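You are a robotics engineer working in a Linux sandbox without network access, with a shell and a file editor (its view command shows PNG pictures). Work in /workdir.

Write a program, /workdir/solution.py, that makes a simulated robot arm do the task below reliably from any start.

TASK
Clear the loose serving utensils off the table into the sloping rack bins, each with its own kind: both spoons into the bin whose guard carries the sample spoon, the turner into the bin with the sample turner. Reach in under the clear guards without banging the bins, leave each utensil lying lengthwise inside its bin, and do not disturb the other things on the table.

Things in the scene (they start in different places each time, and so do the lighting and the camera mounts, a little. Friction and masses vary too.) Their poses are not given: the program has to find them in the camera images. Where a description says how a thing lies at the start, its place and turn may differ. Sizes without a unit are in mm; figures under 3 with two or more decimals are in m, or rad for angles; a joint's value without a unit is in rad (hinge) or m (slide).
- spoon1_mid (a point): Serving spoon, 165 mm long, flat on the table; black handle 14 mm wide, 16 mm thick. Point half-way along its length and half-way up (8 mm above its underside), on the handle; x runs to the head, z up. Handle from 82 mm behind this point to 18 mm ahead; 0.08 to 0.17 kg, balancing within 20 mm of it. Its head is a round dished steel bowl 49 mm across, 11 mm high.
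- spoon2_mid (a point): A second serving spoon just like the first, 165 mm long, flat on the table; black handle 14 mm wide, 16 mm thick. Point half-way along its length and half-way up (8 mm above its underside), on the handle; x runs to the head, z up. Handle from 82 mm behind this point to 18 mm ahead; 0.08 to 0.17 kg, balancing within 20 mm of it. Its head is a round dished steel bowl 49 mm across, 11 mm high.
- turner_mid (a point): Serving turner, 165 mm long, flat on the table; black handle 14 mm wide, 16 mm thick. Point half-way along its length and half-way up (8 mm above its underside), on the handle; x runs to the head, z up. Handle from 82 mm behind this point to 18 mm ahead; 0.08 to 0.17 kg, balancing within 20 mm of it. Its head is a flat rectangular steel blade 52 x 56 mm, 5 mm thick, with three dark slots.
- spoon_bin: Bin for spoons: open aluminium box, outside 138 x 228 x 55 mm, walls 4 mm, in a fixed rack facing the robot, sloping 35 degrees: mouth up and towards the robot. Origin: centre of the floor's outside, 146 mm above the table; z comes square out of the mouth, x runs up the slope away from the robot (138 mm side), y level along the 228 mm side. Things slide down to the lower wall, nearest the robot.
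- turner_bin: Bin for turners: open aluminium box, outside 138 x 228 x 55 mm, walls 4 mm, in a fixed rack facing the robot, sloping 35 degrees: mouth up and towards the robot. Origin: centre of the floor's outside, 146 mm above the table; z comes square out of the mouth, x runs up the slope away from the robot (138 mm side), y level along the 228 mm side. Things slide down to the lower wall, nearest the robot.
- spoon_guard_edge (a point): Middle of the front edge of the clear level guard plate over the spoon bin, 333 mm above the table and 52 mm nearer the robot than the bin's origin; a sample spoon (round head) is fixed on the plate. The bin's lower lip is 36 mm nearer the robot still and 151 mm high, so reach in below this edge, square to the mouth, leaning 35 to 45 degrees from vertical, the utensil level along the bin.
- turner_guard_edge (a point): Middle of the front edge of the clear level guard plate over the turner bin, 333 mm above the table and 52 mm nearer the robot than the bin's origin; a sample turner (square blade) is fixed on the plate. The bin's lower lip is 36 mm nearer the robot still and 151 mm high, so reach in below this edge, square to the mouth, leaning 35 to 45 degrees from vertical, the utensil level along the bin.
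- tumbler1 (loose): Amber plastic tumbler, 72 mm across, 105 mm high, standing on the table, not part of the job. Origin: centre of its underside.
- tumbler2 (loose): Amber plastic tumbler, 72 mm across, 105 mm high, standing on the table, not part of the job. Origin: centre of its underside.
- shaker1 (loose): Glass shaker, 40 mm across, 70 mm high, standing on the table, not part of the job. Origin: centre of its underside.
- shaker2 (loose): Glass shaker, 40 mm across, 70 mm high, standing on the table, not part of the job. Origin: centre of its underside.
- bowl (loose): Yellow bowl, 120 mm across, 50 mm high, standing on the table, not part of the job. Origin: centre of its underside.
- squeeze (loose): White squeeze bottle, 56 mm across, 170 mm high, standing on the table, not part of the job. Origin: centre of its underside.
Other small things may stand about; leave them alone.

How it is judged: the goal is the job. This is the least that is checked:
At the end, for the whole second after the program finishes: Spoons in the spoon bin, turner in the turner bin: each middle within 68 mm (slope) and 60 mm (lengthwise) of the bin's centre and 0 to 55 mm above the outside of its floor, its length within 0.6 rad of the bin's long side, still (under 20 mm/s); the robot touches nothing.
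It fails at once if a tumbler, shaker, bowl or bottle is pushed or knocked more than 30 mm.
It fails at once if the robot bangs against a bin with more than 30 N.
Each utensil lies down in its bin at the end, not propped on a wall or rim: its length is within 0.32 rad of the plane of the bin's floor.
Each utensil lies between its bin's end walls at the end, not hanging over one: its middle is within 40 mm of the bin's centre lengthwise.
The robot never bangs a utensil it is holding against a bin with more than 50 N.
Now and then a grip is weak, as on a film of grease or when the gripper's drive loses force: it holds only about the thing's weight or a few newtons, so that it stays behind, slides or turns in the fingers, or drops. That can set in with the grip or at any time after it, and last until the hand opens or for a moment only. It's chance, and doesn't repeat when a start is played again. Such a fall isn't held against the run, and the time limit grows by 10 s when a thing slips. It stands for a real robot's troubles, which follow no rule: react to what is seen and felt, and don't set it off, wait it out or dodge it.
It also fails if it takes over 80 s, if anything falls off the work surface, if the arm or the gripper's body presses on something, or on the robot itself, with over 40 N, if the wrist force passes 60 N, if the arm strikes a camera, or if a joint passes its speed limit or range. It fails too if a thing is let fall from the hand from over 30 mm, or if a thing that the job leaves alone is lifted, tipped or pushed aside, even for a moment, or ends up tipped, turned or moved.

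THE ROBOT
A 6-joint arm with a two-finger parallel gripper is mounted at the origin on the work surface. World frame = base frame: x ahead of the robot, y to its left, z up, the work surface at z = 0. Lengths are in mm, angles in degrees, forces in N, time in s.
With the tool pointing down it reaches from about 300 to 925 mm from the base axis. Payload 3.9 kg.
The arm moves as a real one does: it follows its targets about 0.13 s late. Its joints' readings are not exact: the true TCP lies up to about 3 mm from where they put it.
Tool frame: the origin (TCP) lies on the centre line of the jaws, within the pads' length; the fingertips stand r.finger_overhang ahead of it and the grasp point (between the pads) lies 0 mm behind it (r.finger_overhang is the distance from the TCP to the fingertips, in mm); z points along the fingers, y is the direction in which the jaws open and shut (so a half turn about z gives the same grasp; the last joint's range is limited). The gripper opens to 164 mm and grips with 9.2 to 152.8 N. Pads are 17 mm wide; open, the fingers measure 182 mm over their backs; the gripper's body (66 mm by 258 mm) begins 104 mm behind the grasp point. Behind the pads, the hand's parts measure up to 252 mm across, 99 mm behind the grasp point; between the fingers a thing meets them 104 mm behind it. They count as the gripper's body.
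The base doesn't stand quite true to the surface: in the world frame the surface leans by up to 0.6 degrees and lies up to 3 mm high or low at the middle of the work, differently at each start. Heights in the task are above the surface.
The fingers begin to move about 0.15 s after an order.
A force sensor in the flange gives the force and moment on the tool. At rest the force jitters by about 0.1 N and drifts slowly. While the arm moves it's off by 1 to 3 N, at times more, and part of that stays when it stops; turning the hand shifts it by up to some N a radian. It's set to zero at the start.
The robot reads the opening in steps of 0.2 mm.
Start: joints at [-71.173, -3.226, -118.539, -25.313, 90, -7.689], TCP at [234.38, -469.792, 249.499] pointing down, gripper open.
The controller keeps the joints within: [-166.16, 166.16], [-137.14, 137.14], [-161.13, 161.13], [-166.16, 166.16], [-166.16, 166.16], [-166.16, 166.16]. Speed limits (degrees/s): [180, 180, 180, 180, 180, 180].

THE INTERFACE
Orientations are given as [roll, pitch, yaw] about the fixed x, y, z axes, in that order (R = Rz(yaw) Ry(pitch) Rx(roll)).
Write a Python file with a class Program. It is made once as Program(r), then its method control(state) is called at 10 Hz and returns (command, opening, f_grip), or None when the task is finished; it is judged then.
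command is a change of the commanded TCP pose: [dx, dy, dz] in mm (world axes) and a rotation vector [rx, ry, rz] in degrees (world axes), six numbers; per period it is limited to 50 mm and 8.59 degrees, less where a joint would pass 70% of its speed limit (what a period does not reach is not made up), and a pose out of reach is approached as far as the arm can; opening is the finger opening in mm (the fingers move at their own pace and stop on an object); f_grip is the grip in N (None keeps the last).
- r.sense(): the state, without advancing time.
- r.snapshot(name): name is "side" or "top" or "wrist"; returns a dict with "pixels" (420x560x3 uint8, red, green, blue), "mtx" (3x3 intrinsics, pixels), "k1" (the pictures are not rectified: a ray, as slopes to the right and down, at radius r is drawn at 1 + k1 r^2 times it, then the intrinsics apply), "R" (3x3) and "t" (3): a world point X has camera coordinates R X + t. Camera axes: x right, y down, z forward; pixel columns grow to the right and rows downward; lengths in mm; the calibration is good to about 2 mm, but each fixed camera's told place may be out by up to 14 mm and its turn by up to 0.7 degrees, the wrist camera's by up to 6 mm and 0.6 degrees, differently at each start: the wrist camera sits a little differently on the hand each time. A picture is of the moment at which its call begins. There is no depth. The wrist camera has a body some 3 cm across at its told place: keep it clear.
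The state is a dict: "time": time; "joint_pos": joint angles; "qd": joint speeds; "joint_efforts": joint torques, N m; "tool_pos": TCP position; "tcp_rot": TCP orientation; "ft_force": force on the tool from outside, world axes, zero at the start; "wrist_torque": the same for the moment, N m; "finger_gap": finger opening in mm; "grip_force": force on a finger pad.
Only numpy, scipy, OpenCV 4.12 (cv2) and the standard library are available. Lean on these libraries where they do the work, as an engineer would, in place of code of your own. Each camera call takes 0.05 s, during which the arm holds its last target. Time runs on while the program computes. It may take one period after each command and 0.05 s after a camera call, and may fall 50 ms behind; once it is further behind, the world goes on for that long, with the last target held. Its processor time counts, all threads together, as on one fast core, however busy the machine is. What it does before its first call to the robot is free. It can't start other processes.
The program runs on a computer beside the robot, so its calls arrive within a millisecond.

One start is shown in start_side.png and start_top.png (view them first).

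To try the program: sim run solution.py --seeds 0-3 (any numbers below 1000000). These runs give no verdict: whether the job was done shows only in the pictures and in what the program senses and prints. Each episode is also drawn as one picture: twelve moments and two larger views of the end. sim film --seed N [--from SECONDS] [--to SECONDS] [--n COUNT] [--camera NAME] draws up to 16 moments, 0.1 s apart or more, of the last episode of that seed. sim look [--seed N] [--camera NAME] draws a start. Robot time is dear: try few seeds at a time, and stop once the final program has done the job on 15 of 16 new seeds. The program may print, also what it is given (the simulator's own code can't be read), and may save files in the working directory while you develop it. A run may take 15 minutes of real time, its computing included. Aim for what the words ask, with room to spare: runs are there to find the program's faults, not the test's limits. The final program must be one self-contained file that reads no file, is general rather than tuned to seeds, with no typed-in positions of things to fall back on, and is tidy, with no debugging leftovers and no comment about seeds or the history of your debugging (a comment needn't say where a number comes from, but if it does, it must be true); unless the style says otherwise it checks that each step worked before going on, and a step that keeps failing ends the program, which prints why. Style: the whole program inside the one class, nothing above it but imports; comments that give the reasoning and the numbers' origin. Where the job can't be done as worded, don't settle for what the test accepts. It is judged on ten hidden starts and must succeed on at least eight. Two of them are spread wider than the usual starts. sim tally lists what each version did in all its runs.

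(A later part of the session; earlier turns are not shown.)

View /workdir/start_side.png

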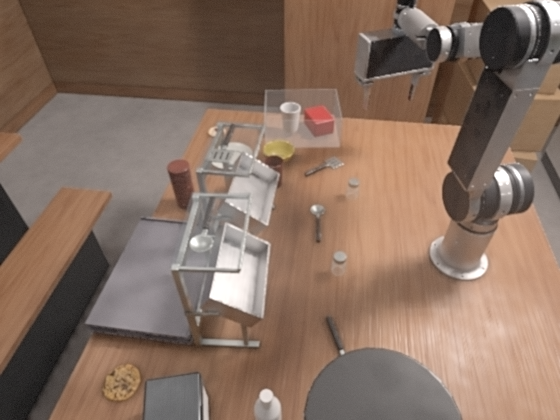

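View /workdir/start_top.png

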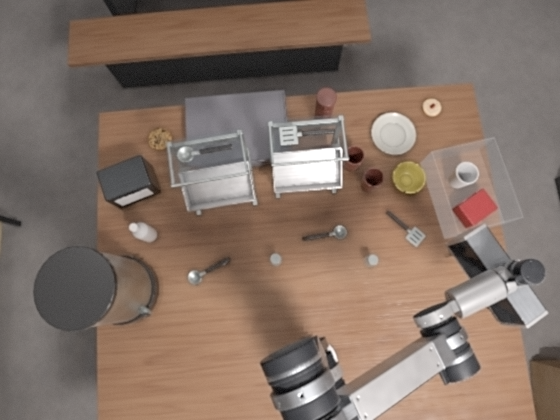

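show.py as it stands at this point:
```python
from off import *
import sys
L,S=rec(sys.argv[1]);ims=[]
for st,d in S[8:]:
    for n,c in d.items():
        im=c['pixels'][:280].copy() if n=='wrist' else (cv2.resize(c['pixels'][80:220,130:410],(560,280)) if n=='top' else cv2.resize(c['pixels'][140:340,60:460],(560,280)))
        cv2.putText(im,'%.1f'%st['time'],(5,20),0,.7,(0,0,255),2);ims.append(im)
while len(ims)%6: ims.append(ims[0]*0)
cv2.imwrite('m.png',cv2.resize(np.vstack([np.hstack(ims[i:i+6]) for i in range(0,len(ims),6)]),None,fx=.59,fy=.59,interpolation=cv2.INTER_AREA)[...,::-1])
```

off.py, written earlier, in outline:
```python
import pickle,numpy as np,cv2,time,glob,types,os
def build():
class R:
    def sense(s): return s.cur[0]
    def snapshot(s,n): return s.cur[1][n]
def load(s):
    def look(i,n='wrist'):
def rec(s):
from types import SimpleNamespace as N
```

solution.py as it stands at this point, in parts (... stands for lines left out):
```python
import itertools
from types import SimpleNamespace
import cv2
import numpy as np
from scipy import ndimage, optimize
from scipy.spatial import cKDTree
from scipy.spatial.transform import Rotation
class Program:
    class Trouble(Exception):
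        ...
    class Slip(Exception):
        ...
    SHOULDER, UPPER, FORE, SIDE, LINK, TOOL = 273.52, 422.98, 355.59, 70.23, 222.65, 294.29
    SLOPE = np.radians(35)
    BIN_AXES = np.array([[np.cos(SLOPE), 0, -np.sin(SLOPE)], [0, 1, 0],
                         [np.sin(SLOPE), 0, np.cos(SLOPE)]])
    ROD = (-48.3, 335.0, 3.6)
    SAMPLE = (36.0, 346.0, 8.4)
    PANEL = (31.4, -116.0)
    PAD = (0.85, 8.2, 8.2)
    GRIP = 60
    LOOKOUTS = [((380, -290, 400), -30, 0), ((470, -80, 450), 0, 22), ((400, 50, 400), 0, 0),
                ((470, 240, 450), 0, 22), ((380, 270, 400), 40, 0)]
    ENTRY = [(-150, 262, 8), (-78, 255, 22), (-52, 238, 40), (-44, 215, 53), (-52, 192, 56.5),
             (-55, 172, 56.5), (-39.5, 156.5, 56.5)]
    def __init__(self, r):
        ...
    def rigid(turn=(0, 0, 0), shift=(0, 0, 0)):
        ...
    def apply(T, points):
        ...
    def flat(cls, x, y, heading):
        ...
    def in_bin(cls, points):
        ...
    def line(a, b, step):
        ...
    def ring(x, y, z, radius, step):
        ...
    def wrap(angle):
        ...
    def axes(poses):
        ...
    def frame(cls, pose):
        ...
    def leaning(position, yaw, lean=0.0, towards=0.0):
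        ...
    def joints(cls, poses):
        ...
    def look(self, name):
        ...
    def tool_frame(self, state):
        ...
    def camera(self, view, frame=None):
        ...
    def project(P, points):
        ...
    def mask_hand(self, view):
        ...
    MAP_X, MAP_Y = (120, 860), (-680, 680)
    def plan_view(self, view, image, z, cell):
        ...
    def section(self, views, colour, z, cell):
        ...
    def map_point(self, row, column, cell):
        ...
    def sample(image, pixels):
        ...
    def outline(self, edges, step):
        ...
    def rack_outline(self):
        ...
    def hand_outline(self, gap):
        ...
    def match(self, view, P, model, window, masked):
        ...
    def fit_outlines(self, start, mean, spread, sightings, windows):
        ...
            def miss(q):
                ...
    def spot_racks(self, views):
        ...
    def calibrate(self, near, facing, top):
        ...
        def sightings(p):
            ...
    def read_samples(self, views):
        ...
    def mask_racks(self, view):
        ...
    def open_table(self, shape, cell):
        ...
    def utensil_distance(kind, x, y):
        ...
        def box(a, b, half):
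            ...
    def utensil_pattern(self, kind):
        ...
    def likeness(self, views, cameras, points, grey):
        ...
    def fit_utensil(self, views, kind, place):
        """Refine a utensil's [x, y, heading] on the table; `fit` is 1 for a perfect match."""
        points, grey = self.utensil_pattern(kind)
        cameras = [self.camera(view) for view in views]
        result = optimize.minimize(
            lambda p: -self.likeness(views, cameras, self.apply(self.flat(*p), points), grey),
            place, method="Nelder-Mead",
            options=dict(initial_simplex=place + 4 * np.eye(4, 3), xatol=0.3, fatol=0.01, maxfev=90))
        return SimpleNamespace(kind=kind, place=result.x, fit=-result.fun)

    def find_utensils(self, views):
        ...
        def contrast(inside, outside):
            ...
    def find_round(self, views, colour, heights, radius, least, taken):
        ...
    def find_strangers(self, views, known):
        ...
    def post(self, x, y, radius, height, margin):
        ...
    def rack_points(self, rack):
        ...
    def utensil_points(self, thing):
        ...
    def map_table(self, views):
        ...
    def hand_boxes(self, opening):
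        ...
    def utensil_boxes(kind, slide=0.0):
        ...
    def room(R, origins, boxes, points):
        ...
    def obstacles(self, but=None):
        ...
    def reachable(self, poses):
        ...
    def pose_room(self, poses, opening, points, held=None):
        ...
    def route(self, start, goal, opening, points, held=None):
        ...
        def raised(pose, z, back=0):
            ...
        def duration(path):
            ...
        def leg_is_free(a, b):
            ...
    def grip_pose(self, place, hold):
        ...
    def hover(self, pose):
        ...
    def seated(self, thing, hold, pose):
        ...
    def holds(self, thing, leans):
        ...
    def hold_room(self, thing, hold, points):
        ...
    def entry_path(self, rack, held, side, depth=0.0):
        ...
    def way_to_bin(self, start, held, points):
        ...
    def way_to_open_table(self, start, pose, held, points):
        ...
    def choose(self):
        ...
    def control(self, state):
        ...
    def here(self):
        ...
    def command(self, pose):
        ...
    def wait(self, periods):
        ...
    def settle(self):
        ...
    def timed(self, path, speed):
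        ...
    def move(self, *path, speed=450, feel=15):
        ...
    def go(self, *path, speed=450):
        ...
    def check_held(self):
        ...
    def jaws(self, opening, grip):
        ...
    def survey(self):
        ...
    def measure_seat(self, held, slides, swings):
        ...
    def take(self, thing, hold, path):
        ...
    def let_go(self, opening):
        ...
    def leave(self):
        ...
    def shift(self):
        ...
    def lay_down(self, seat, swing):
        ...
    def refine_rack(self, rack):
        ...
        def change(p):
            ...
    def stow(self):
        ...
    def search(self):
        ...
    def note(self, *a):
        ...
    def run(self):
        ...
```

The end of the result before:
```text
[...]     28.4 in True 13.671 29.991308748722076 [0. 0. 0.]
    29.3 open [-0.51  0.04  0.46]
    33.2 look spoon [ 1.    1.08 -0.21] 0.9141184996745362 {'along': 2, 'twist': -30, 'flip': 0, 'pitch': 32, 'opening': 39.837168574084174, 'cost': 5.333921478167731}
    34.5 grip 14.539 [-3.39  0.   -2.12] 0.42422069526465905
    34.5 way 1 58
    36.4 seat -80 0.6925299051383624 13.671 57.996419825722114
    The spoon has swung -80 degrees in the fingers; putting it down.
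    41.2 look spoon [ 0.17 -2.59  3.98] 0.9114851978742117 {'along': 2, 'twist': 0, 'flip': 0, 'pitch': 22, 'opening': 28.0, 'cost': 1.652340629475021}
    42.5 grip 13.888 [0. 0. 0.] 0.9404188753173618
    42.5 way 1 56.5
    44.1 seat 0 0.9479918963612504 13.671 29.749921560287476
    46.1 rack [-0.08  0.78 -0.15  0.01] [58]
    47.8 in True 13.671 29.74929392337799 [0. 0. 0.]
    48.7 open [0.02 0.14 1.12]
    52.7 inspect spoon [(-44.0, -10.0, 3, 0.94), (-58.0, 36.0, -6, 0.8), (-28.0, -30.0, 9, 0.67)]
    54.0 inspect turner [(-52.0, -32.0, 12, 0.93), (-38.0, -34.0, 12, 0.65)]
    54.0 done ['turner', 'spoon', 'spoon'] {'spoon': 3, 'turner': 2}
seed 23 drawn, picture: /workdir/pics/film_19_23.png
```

```bash
cd /workdir; python3 show.py 10; cp m.png m2.png; python3 show.py 23; sim film --seed 0 --from 32 --to 33.7 --n 4 --camera top
```

View /workdir/m2.png

View /workdir/m.png

View /workdir/pics/film_17_0.png

```text
picture: /workdir/pics/part_3_0.png
```

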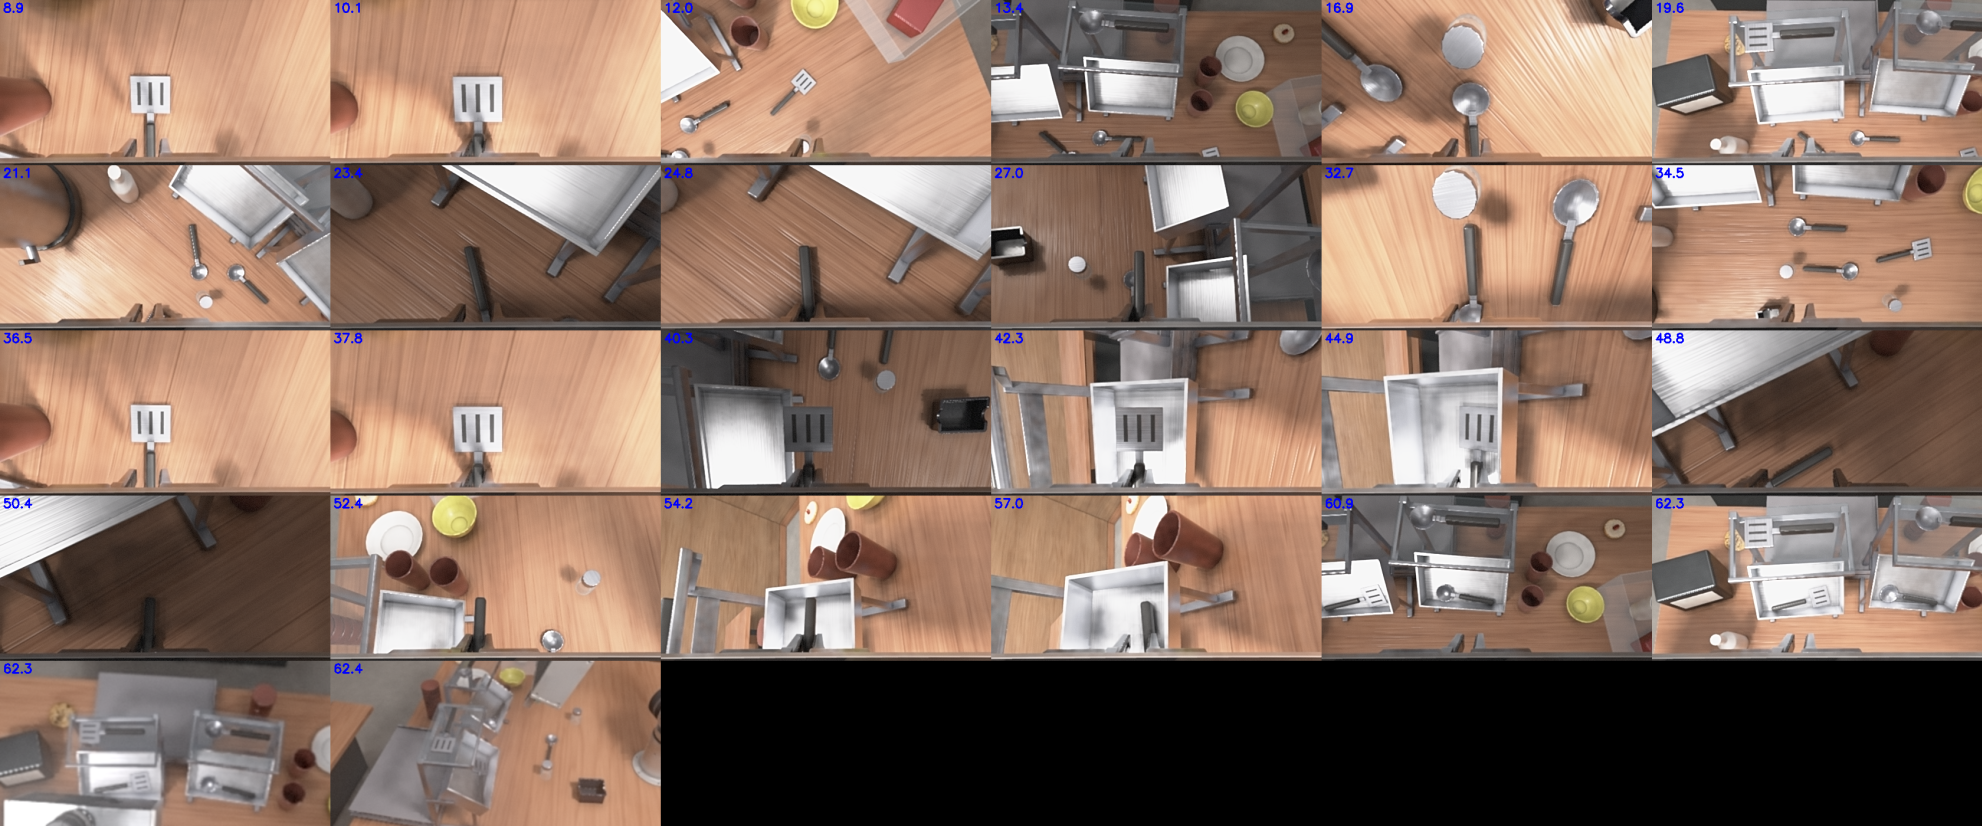

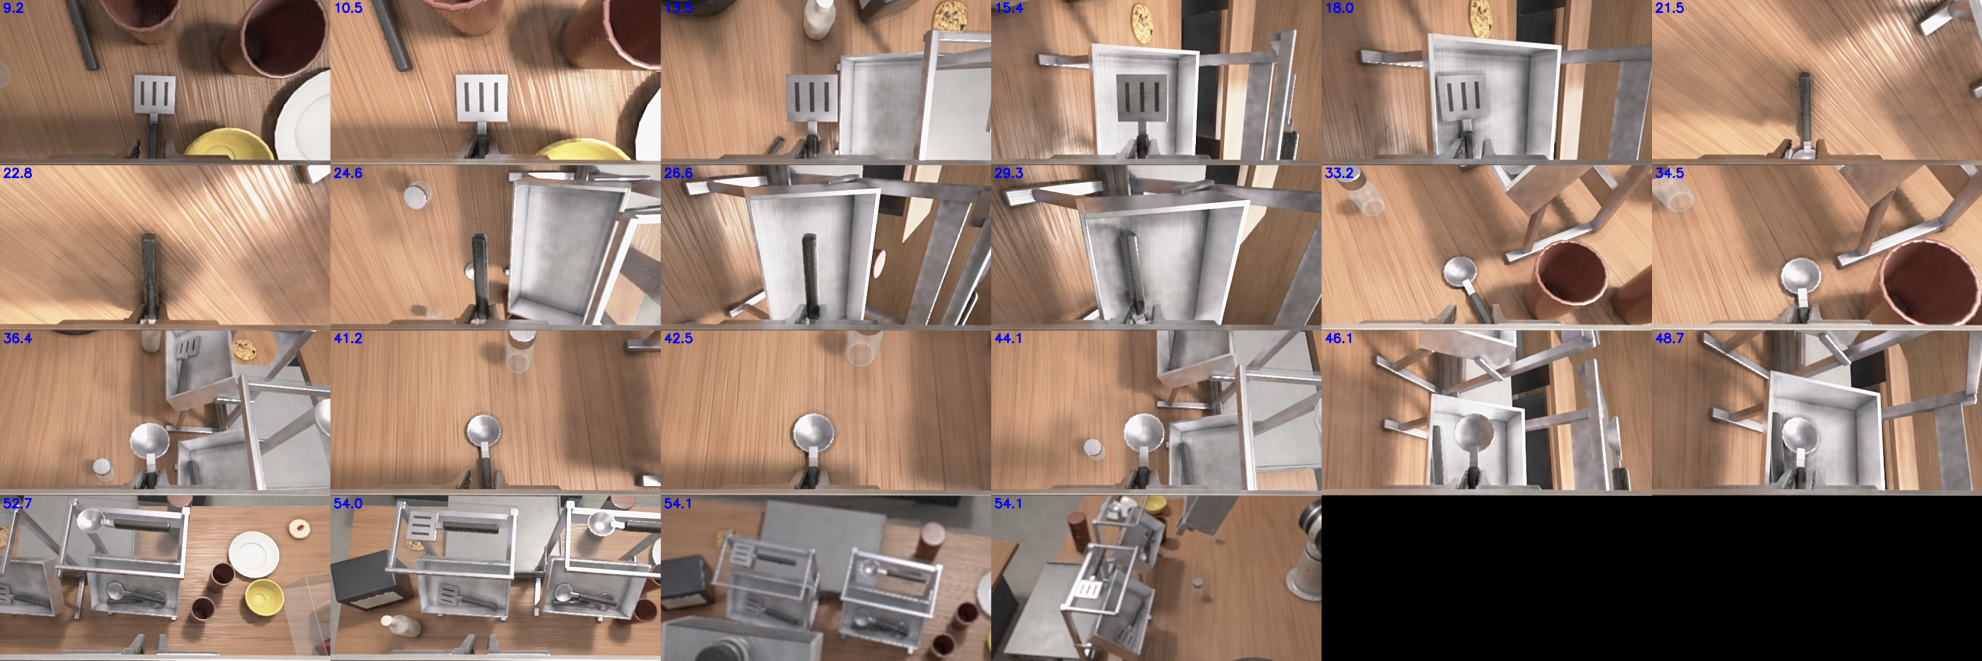

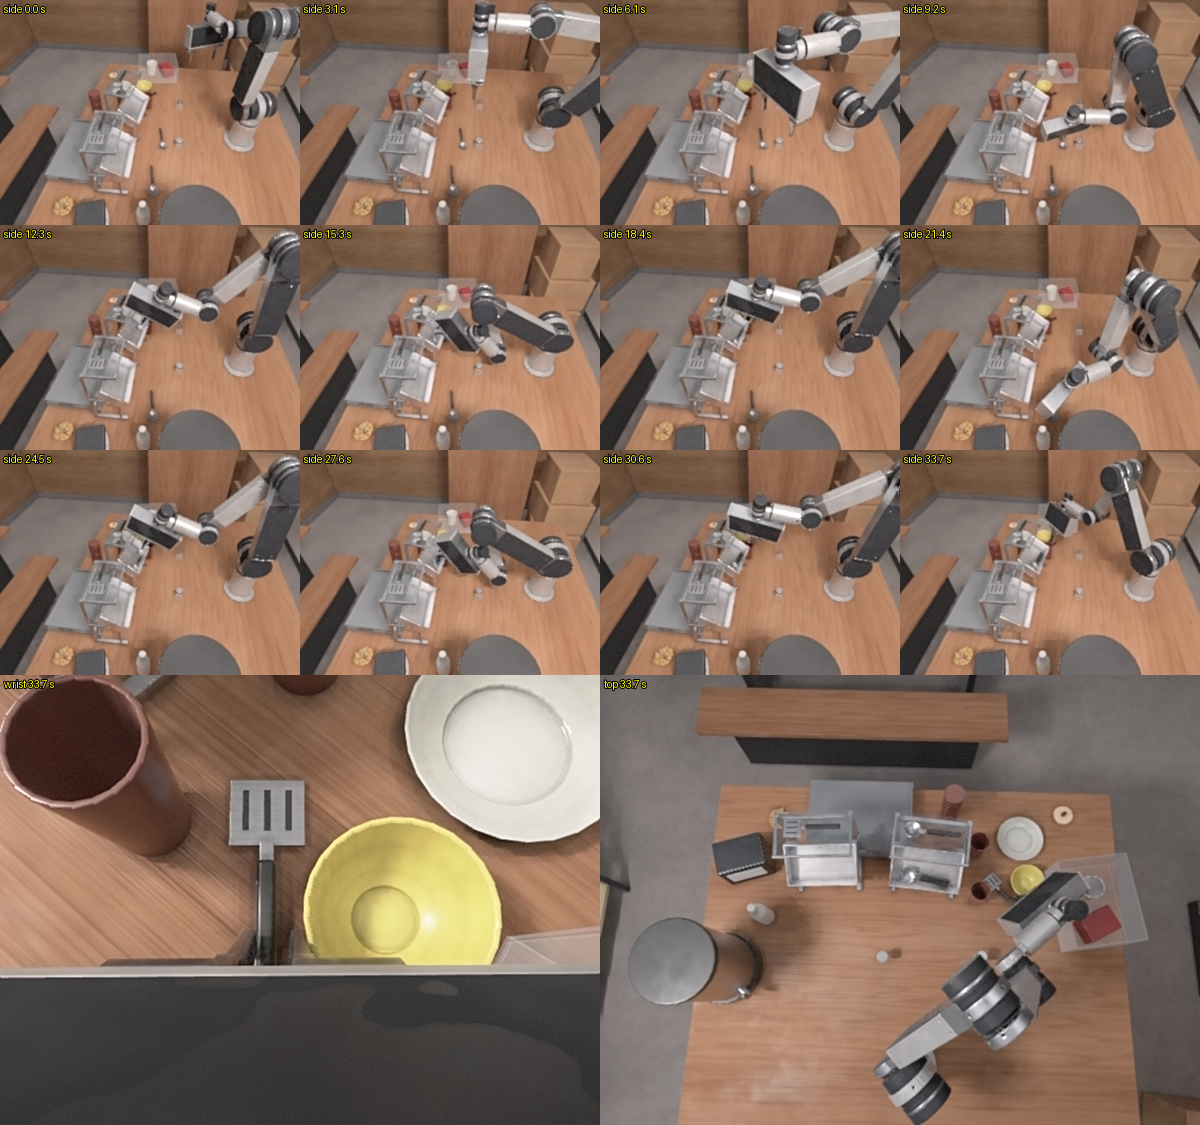

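```bash
cd /workdir; cat > t16.py <<'E'
from off import *
from scipy import optimize
L,S=rec(0);st=L[-1][0];p,v=replay(0,33.1);T=p.tool_frame(st);print(st['time'],st['tool_pos'],p.apply(T,[(x,y,-104) for x in (-33,33) for y in (-129,129)]))
ims=[]
for s,t,pitch,flip in ((23,34.5,32,0),(23,36.4,32,0),(10,24.8,22,180),(10,27.0,22,180),(0,9.9,-22,0),(1,34.4,-12,0)):
    p,v=replay(s,t);p.mask_racks(v);pose=np.r_[0,0,p.grip_height(pitch),0,pitch,0]
    held=p.seated(N(kind='spoon'),N(along=2,flip=flip,pitch=pitch),pose);pts,g=p.utensil_pattern('spoon');P=p.camera(v,v.tool)
    f=lambda q:held.seat@p.rigid(np.radians([0,0,q[2]]),(q[0],q[1],0))
    best=min((optimize.minimize(lambda q:-p.likeness([v],[P],p.apply(f(q),pts),g),[d,0,0],method='Nelder-Mead',options=dict(initial_simplex=[d,0,0]+3*np.eye(4,3))) for d in (-10,0,10)),key=lambda r:r.fun)
    print(s,t,best.x,best.fun,p.likeness([v],[P],p.apply(held.seat,pts),g))
    im=cv2.resize(v.rgb[120:280,170:330],None,fx=4,fy=4,interpolation=2)
    for q in p.project(P,p.apply(held.seat,pts[abs(g-.5)<.25])): cv2.circle(im,tuple(np.round((q+.5-(170,120))*4-.5).astype(int).tolist()),1,(0,255,0),-1)
    ims.append(im)
cv2.imwrite('m.png',np.vstack([np.hstack(ims[:3]),np.hstack(ims[3:])])[...,::-1])
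ims=[]
for s,t,k in ((10,13.4,0),(10,19.6,1),(10,60.9,0),(10,62.3,1),(23,52.7,0),(23,54,1)):
    p,v=replay(s,t);x,y=np.mgrid[-76:77:1,-120:121:1].astype(float)
    px=p.project(p.camera(v)@p.racks[k].frame,p.in_bin(np.dstack([x,y,0*x+14])))
    a=p.sample(v.rgb,px);d=(p.sample(v.dark,px)*255).astype(np.uint8);ims.append(np.vstack([a[::-1,::-1],np.dstack([d]*3)[::-1,::-1]]))
cv2.imwrite('m2.png',cv2.resize(np.hstack(ims),None,fx=1.35,fy=1.35)[...,::-1])
E
python3 t16.py
```

View /workdir/m.png

View /workdir/m2.png

```text
33.6167 [ 560.7  -356.36   38.58] [[ 423.95 -303.53  122.58]
 [ 591.93 -499.36  122.98]
 [ 470.41 -263.63  147.19]
 [ 638.39 -459.46  147.59]]
23 34.5 [-4.45 -1.33  7.28] -0.9560296094571628 0.39296069731471694
23 36.4 [-4.51 -1.38  6.37] -0.9108319864053026 0.43533849101801686
10 24.8 [ 1.29 -0.92  5.05] -0.9494903900695559 0.37451026294788325
10 27.0 [ 8.26 -4.11 -1.45] -0.7707502077674165 0.5108434388433641
0 9.9 [ 1.55  0.11 -3.96] -0.9574970027159748 0.6885280979218296
1 34.4 [5.66 1.78 1.04] -0.9428603320748854 0.5062794841976879
```

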